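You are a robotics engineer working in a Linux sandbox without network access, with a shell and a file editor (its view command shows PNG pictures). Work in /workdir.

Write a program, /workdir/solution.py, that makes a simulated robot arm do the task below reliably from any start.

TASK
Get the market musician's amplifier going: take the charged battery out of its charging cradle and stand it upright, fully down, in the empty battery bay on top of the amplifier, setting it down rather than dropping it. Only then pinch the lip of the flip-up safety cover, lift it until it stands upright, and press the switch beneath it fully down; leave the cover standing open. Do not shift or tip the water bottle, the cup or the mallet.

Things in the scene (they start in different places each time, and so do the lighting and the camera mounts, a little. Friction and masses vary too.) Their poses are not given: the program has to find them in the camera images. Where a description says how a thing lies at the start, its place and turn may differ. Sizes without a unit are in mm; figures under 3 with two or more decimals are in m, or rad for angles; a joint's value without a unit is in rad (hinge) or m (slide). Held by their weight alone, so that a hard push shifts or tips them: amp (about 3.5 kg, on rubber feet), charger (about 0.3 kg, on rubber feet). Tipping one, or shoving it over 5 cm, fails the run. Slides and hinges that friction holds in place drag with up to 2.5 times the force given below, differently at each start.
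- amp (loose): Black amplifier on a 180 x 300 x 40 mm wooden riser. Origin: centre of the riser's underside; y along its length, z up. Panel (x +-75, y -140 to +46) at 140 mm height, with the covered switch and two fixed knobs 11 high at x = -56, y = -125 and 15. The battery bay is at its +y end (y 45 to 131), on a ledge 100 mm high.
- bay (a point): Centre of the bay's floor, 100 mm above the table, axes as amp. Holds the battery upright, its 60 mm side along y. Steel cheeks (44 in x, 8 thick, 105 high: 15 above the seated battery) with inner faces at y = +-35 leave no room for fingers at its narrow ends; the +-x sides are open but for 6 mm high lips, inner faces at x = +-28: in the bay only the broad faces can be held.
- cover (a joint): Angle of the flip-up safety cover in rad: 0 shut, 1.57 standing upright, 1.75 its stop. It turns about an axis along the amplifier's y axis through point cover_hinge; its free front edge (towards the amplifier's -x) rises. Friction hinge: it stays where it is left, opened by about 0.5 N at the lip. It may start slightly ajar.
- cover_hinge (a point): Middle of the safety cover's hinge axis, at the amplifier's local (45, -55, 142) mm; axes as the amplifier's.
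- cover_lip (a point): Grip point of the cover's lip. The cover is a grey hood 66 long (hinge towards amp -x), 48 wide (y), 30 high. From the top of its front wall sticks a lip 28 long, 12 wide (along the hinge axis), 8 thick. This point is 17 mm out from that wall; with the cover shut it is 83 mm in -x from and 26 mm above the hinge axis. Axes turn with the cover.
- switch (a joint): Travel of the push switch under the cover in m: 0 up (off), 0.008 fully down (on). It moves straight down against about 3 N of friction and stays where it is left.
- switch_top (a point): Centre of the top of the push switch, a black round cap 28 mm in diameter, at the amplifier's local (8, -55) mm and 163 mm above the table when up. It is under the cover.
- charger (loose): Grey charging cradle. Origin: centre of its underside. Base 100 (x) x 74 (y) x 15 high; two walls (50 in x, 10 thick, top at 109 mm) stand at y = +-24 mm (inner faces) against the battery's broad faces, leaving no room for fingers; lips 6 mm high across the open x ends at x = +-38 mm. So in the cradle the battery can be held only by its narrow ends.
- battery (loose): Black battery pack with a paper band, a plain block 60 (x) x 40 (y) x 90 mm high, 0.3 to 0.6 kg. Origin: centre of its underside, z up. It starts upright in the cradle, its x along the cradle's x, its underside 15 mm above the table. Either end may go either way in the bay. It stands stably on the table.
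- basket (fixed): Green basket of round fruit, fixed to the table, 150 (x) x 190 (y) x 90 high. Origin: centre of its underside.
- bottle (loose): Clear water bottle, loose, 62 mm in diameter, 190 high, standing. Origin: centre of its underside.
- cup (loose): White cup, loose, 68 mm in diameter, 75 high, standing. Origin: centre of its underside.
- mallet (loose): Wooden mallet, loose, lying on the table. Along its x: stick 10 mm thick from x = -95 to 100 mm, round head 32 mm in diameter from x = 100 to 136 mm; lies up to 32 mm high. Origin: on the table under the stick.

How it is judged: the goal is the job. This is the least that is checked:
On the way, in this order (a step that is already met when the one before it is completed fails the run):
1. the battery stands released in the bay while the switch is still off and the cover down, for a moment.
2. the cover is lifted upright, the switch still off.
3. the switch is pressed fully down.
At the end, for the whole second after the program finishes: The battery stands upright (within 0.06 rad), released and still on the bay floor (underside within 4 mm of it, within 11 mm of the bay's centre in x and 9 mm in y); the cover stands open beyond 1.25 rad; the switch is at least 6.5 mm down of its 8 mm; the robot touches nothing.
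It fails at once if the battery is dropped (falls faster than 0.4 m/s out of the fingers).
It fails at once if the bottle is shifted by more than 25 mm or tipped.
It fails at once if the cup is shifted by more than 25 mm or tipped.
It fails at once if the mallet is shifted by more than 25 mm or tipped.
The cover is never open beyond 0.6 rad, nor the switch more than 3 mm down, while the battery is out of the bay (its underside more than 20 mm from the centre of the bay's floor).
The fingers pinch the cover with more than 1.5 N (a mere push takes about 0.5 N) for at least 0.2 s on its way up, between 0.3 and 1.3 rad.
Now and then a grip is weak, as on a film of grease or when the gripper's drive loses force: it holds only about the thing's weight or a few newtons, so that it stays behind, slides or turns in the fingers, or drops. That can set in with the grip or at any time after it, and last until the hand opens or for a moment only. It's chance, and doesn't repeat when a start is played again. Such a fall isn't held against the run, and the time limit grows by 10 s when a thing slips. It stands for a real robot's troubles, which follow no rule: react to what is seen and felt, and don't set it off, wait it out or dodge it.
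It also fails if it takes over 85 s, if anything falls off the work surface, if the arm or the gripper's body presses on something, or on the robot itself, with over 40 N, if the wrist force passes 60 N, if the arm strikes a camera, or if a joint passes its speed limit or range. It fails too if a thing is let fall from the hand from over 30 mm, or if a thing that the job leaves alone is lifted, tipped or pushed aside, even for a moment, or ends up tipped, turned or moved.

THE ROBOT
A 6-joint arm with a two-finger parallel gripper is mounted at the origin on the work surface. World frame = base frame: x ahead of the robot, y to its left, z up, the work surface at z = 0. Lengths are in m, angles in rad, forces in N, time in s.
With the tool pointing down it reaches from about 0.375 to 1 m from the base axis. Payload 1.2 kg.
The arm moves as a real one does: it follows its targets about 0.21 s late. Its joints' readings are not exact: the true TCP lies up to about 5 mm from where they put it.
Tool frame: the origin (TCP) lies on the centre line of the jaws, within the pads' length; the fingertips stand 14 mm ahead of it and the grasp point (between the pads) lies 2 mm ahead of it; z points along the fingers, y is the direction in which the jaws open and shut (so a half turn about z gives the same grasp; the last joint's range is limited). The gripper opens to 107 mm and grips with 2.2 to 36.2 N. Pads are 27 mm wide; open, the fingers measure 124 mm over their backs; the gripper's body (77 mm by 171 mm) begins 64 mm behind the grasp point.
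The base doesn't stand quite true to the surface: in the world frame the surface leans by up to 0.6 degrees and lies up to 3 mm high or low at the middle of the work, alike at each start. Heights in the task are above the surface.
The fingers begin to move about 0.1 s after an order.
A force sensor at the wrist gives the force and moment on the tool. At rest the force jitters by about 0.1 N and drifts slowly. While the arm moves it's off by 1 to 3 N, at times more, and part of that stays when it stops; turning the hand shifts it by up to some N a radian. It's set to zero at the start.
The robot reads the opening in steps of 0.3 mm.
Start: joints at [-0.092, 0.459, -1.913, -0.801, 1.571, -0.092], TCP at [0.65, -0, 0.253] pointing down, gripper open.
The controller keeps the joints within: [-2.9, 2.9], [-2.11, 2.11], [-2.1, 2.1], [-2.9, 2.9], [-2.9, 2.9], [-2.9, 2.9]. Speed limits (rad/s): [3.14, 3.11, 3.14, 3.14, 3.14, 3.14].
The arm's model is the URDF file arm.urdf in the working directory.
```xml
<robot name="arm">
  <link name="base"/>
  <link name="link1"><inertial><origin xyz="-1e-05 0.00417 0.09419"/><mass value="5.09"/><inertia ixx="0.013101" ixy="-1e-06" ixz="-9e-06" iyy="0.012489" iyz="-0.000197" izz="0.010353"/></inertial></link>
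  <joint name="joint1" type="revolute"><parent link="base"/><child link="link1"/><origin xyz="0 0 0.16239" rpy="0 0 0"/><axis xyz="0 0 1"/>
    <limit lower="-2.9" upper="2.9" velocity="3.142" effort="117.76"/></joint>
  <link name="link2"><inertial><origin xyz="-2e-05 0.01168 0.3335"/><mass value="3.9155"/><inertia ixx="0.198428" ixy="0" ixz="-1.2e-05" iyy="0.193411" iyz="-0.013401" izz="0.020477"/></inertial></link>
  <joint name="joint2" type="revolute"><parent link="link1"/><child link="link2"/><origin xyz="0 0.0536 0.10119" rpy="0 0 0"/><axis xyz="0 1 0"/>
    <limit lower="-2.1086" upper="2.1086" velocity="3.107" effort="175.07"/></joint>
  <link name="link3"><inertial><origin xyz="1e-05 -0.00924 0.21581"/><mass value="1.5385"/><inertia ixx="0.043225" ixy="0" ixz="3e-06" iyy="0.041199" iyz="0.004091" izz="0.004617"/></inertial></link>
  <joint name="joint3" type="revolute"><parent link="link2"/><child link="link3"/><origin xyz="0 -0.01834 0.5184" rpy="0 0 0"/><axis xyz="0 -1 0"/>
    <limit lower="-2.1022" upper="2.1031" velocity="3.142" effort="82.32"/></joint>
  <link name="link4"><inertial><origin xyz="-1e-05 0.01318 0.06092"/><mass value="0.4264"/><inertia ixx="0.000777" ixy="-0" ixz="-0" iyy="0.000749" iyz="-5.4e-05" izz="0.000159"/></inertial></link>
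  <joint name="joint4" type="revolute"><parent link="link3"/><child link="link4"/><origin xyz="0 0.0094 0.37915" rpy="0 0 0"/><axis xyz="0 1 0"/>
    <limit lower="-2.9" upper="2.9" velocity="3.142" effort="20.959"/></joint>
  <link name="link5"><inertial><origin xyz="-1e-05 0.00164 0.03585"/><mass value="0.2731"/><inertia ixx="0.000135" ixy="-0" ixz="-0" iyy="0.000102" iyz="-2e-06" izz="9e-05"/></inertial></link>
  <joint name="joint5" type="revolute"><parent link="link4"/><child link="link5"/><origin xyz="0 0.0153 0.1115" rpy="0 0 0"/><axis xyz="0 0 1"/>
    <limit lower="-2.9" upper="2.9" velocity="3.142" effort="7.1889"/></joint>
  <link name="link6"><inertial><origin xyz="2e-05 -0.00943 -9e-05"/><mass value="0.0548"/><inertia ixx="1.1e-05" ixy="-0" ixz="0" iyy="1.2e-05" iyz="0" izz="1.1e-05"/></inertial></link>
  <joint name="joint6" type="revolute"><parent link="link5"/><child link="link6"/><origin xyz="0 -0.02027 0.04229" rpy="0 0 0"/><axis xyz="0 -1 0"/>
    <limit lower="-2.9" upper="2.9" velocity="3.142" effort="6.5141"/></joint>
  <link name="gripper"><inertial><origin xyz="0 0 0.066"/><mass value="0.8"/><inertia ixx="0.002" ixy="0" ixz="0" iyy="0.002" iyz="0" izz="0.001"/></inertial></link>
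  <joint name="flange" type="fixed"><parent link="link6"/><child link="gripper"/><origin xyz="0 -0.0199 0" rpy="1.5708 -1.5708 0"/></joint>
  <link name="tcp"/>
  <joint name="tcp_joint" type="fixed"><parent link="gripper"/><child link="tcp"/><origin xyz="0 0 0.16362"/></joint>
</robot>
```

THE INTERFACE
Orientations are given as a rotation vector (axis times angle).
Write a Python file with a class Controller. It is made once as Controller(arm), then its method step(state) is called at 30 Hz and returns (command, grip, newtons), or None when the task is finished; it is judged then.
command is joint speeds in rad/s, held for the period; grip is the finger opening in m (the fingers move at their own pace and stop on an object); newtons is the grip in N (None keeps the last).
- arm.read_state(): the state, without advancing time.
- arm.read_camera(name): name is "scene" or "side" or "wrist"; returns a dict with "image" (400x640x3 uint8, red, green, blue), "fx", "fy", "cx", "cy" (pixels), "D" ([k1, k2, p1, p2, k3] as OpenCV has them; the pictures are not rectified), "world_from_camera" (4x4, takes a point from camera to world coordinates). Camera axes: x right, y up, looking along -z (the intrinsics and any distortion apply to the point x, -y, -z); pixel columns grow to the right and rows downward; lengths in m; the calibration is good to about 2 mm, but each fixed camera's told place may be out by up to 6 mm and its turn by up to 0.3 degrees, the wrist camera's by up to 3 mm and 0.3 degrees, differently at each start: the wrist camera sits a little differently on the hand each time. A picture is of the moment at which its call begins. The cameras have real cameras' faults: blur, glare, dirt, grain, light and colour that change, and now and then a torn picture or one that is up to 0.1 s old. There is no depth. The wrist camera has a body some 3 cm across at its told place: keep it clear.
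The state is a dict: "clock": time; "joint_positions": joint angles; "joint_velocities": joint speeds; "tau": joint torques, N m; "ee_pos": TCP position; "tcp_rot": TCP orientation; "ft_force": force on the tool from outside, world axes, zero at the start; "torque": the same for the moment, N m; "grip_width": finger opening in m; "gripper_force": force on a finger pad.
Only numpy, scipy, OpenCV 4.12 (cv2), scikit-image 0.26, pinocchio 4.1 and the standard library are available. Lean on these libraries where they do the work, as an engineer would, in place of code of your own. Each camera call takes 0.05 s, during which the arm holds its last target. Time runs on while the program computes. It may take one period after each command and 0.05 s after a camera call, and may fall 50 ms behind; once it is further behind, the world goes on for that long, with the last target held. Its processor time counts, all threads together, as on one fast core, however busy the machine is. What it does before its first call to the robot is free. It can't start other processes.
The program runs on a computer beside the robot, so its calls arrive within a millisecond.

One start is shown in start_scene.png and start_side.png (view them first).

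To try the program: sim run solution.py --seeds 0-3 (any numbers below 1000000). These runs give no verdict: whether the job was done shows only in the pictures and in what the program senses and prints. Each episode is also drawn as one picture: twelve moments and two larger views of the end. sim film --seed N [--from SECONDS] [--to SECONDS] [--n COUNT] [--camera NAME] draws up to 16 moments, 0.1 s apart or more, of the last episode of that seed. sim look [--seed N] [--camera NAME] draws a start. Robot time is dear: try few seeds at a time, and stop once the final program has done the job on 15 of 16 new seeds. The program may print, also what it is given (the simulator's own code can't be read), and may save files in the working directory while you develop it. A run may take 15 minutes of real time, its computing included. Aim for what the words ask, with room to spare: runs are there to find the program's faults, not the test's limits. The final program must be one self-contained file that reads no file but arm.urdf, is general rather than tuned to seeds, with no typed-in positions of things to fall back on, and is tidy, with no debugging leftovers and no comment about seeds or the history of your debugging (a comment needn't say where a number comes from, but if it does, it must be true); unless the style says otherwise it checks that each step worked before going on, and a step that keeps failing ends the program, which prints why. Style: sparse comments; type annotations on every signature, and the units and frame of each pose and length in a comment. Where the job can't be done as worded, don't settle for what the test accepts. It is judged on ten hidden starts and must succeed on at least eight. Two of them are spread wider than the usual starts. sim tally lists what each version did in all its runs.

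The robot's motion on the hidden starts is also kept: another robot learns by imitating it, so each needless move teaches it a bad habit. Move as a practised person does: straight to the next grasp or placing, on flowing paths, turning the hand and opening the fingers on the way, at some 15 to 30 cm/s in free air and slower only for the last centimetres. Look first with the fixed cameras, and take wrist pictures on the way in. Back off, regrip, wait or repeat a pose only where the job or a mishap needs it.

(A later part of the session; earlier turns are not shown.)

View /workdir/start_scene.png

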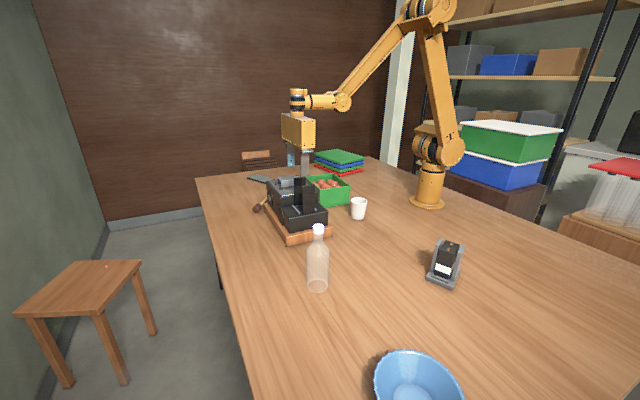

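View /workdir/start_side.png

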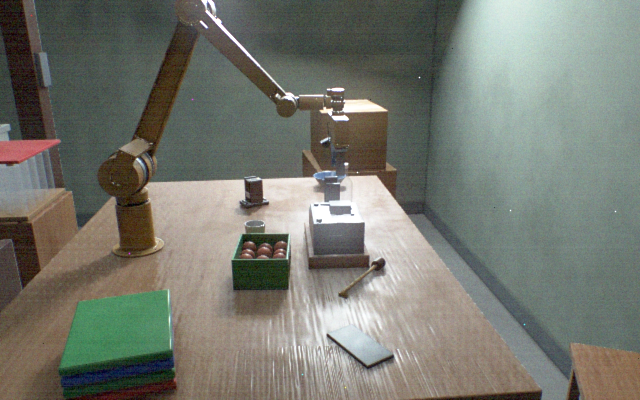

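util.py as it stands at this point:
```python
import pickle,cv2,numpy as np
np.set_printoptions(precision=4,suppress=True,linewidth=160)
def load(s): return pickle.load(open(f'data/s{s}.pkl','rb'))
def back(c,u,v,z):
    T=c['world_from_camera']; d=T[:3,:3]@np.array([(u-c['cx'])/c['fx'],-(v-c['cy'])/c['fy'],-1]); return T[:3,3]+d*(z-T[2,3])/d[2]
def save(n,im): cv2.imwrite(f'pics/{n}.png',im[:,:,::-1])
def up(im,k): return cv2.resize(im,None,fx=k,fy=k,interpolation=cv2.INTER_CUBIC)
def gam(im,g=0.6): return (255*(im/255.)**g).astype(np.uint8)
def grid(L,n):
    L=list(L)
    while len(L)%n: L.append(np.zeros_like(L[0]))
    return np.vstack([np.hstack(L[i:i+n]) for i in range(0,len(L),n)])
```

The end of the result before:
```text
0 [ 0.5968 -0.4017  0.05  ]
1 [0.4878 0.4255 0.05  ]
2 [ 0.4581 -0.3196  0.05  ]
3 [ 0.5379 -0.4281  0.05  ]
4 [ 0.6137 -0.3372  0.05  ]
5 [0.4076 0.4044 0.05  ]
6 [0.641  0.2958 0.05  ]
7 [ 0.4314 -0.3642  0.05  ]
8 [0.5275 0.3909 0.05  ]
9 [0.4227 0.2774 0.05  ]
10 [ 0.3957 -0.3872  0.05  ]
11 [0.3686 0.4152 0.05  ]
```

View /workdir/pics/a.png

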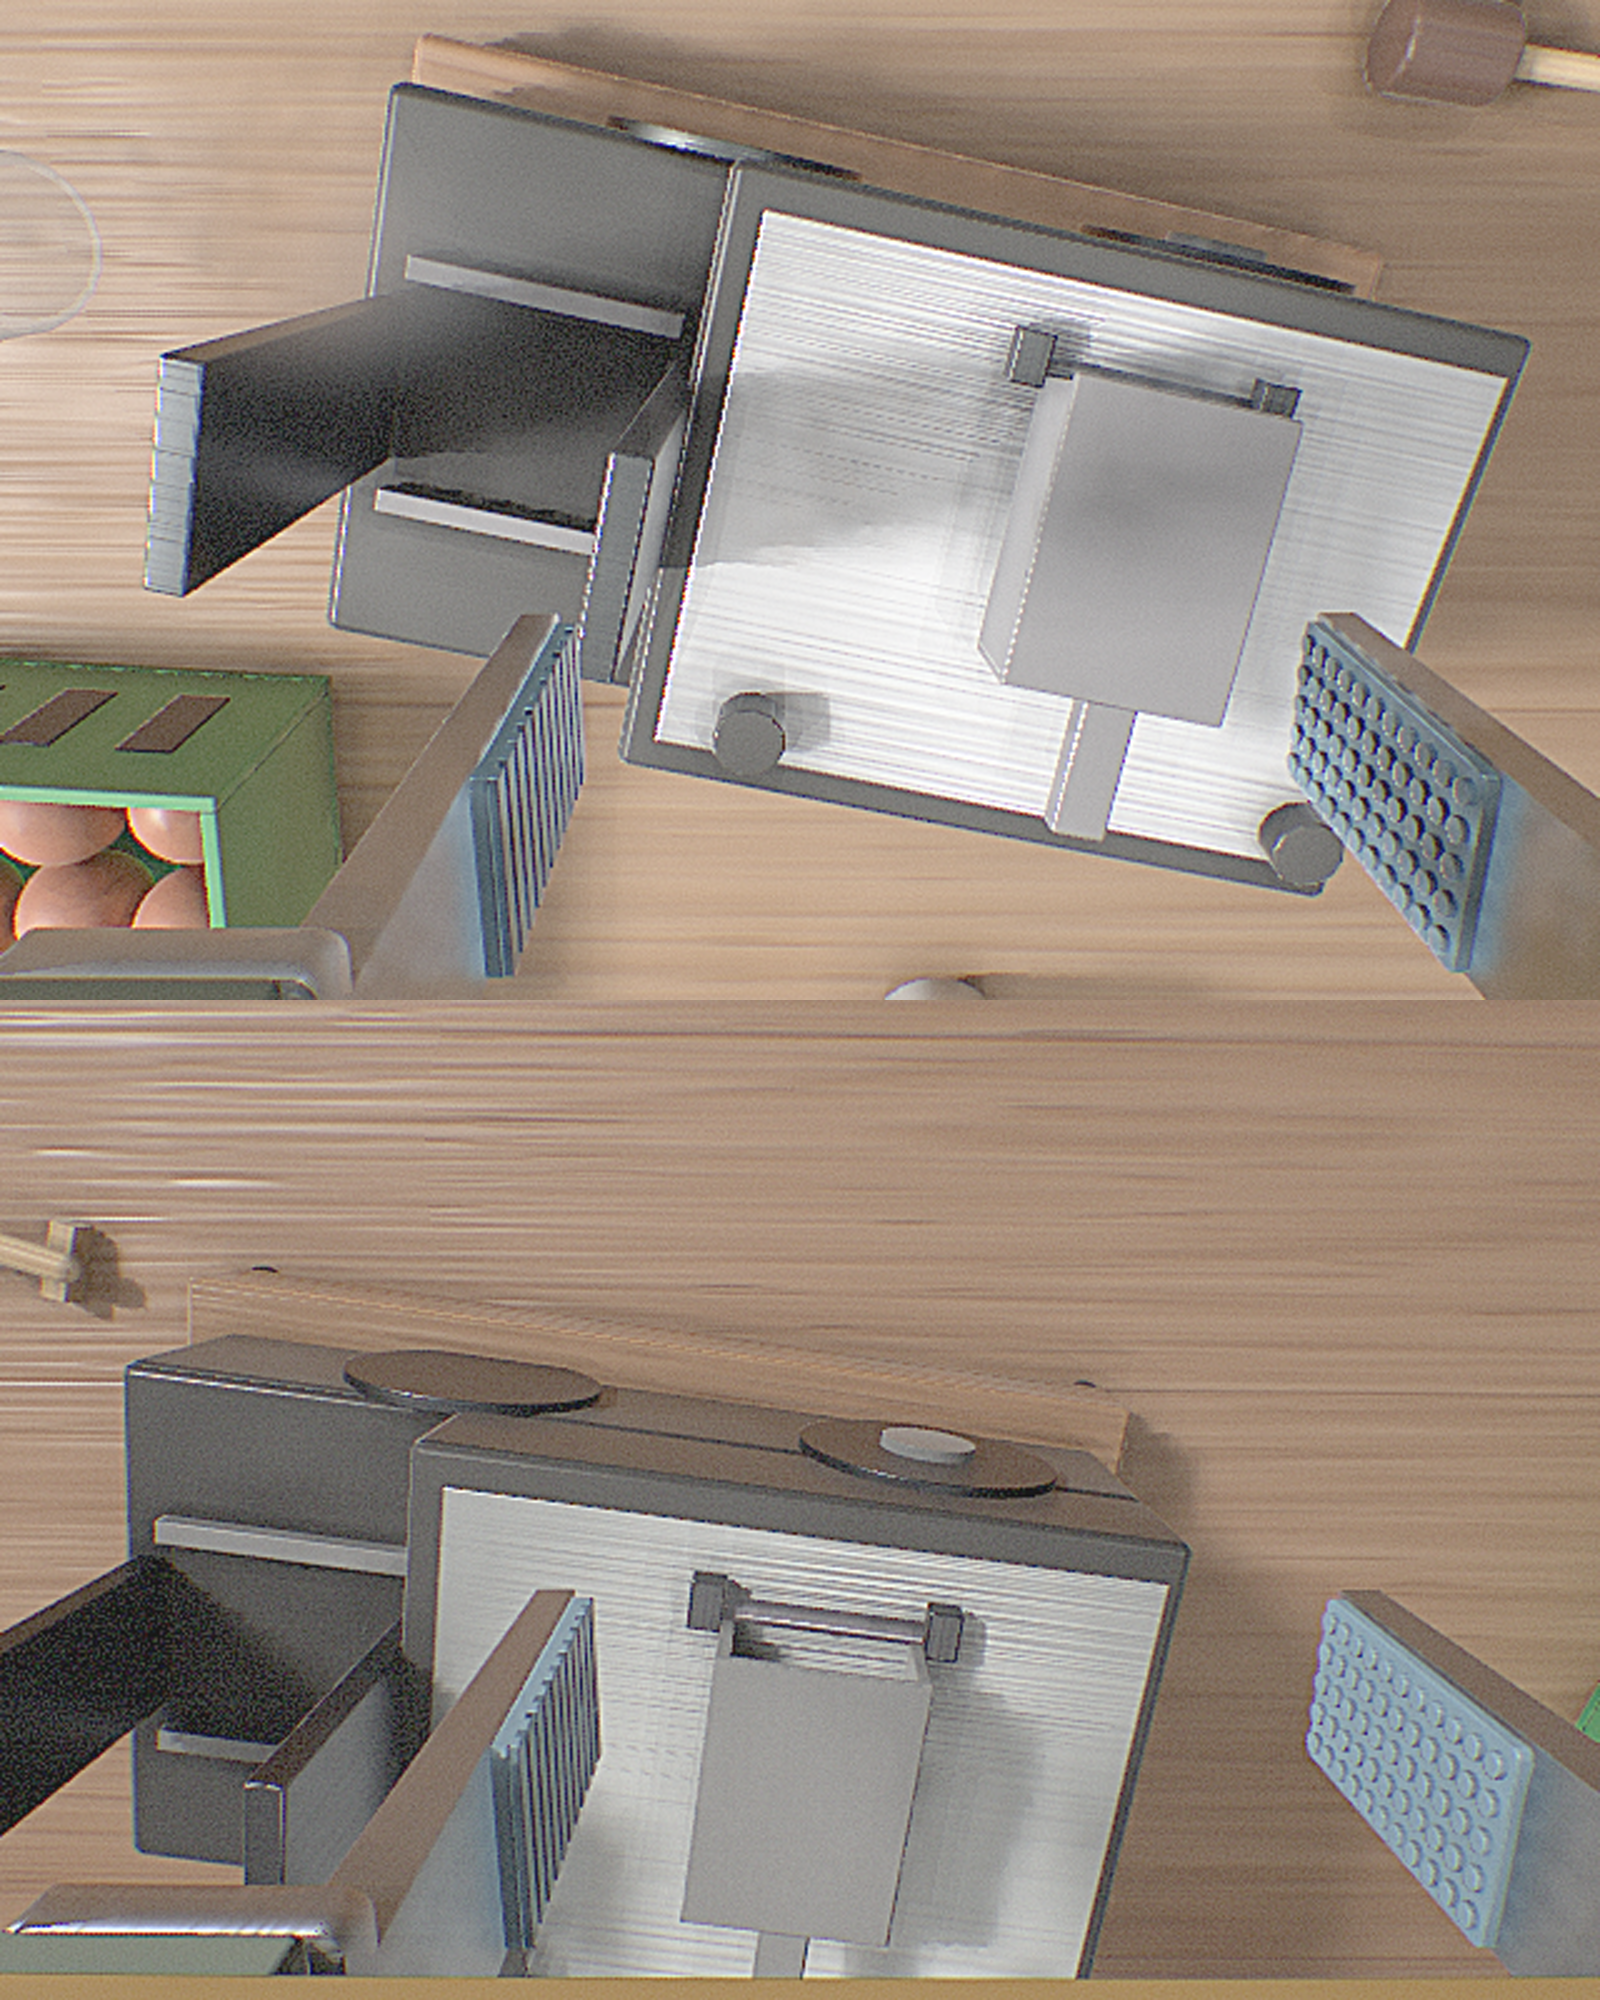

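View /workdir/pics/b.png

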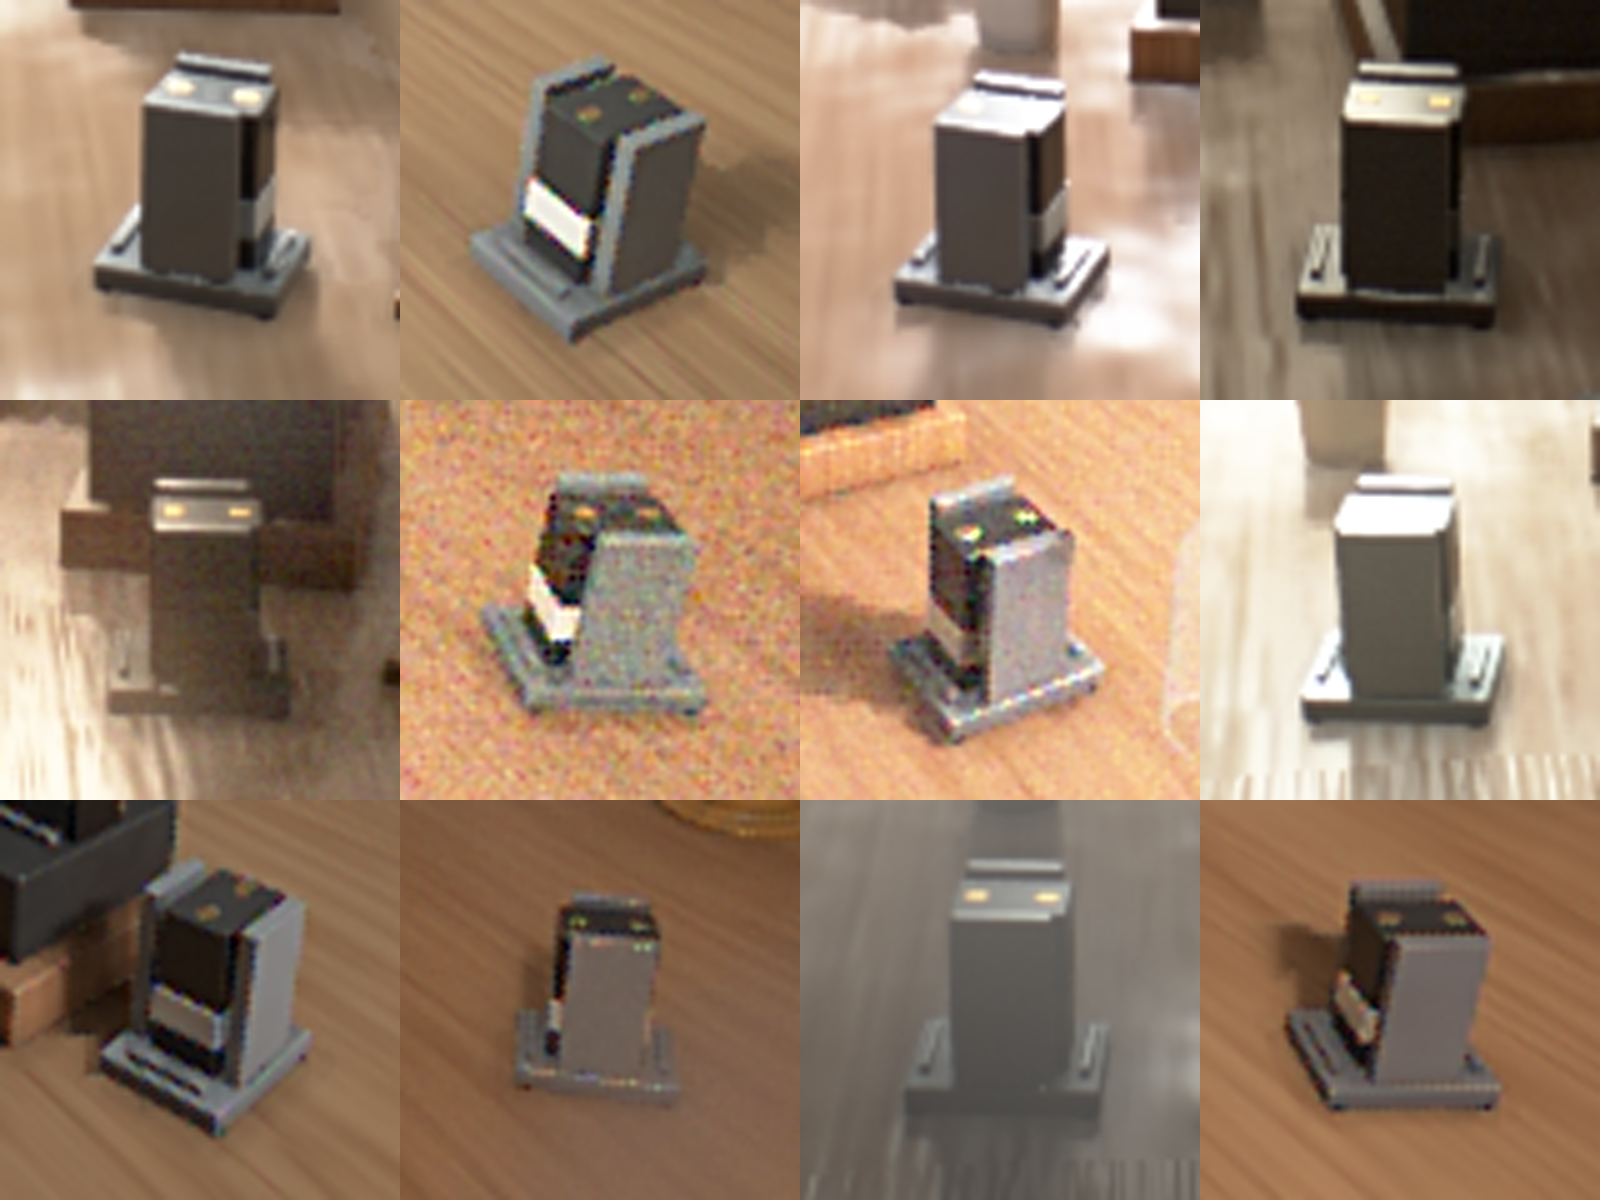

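```bash
cd /workdir; python - <<'E'
from util import *
c=load(10)['wrist']
B=lambda u,v,z: back(c,(u+.5)/2.5-.5,(v+.5)/2.5-.5,z)
o=[B(735,160,.14),B(1532,340,.14),B(1322,895,.14),B(620,762,.14)]
print(np.array(o)); ey=o[0]-o[1]+o[3]-o[2]; ey/=np.linalg.norm(ey); ex=np.array([ey[1],-ey[0],0]); ce=np.mean(o,0)+ey*.047
def L(u,v,z): p=B(u,v,z)-ce; return np.round([1e3*p@ex,1e3*p@ey,z*1e3],1)
for n,pts,z in [('outer',[(735,160),(1532,340),(1322,895),(620,762)],.14),('plate',[(763,210),(1507,378),(655,738)],.1405),('ledge',[(392,84),(330,628)],.1),('lip+',[(408,256),(684,314),(405,274),(682,334)],.106),('lip-',[(378,490),(375,510)],.106),('cheek',[(161,355),(202,364),(184,596),(144,588),(610,455),(652,460)],.205),('hood',[(1080,370),(1302,422),(1222,726),(1003,683)],.172),('lip',[(1088,702),(1135,712),(1104,840),(1057,832)],.172),('hb',[(1020,325),(1056,333),(1045,380),(1010,372),(1262,380),(1300,388)],.148),('riser',[(420,35),(1385,258)],.04),('knob',[(750,738),(715,738),(785,738),(1305,850)],.151)]:
    print(n,[L(u,v,z).tolist() for u,v in pts])
# fingers
from scipy.spatial.transform import Rotation as R
st=load(10)['state']; Tt=np.eye(4); Tt[:3,:3]=R.from_rotvec(st['tcp_rot']).as_matrix(); Tt[:3,3]=st['ee_pos']
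M=np.linalg.inv(Tt)@c['world_from_camera']; print(M)
ims=np.mean([load(s)['wrist']['image'] for s in range(12)],0).astype(np.uint8)
save('a',np.vstack([up(gam(load(s)['wrist']['image'])[220:],2.5) for s in (1,3,6,11)]))
def F(u,v,x):
    d=M[:3,:3]@np.array([((u+.5)/2.5-.5-c['cx'])/c['fx'],-((v+.5)/2.5-.5-c['cy'])/c['fy'],-1]); return 1e3*(M[:3,3]+d*(x-M[0,3])/d[0])
for uv in [(520,617),(557,617),(300,928),(355,985),(1322,614),(1357,614),(1600,836),(575,628),(1308,625),(490,778),(1492,780),(20,930),(335,932)]: print(uv,F(*uv,.0135))
E
```

View /workdir/pics/a.png

```text
[[ 0.7262  0.0368  0.14  ]
 [ 0.6877 -0.1401  0.14  ]
 [ 0.5454 -0.1106  0.14  ]
 [ 0.5833  0.0675  0.14  ]]
outer [[73.1, 43.8, 140.0], [72.7, -137.2, 140.0], [-72.7, -138.4, 140.0], [-73.1, 43.8, 140.0]]
plate [[64.2, 35.8, 140.5], [63.5, -134.6, 140.5], [-64.6, 36.4, 140.5]]
ledge [[72.8, 131.0, 100.0], [-72.4, 131.3, 100.0]]
lip+ [[33.6, 120.4, 106.0], [33.9, 51.0, 106.0], [29.0, 120.6, 106.0], [28.8, 50.6, 106.0]]
lip- [[-28.0, 120.9, 106.0], [-33.6, 121.0, 106.0]]
cheek [[22.7, 127.4, 205.0], [22.6, 120.7, 205.0], [-19.7, 120.8, 205.0], [-19.7, 127.8, 205.0], [21.5, 51.5, 205.0], [22.1, 44.3, 205.0]]
hood [[48.7, -31.9, 172.0], [47.9, -77.9, 172.0], [-19.1, -82.7, 172.0], [-19.3, -34.3, 172.0]]
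lip [[-19.7, -53.1, 172.0], [-19.9, -63.6, 172.0], [-51.1, -65.8, 172.0], [-51.4, -55.1, 172.0]]
hb [[52.6, -23.2, 148.0], [52.6, -31.2, 148.0], [42.2, -31.6, 148.0], [42.3, -23.7, 148.0], [52.1, -77.8, 148.0], [52.2, -86.5, 148.0]]
riser [[87.5, 145.3, 40.0], [86.2, -149.1, 40.0]]
knob [[-54.2, 14.3, 151.0], [-55.9, 22.4, 151.0], [-52.4, 6.3, 151.0], [-55.3, -123.0, 151.0]]
[[ 0.0001  0.9631  0.2692  0.0744]
 [ 1.      0.     -0.0006 -0.022 ]
 [-0.0006  0.2692 -0.9631 -0.1437]
 [ 0.      0.      0.      1.    ]]
(520, 617) [ 13.5    -62.2689   8.6449]
(557, 617) [ 13.5    -57.0267   8.6437]
(300, 928) [ 13.5    -64.1171 -60.8955]
(355, 985) [ 13.5    -56.9016 -67.8833]
(1322, 614) [13.5    51.8872  9.7644]
(1357, 614) [13.5    56.8824  9.7632]
(1600, 836) [ 13.5     53.6435 -47.1403]
(575, 628) [ 13.5    -53.6961   4.5692]
(1308, 625) [13.5    48.1467  5.6359]
(490, 778) [ 13.5    -54.7278 -36.2515]
(1492, 780) [ 13.5     49.3888 -36.6959]
(20, 930) [ 13.5    -87.3201 -61.1489]
(335, 932) [ 13.5    -60.9893 -61.4211]
```

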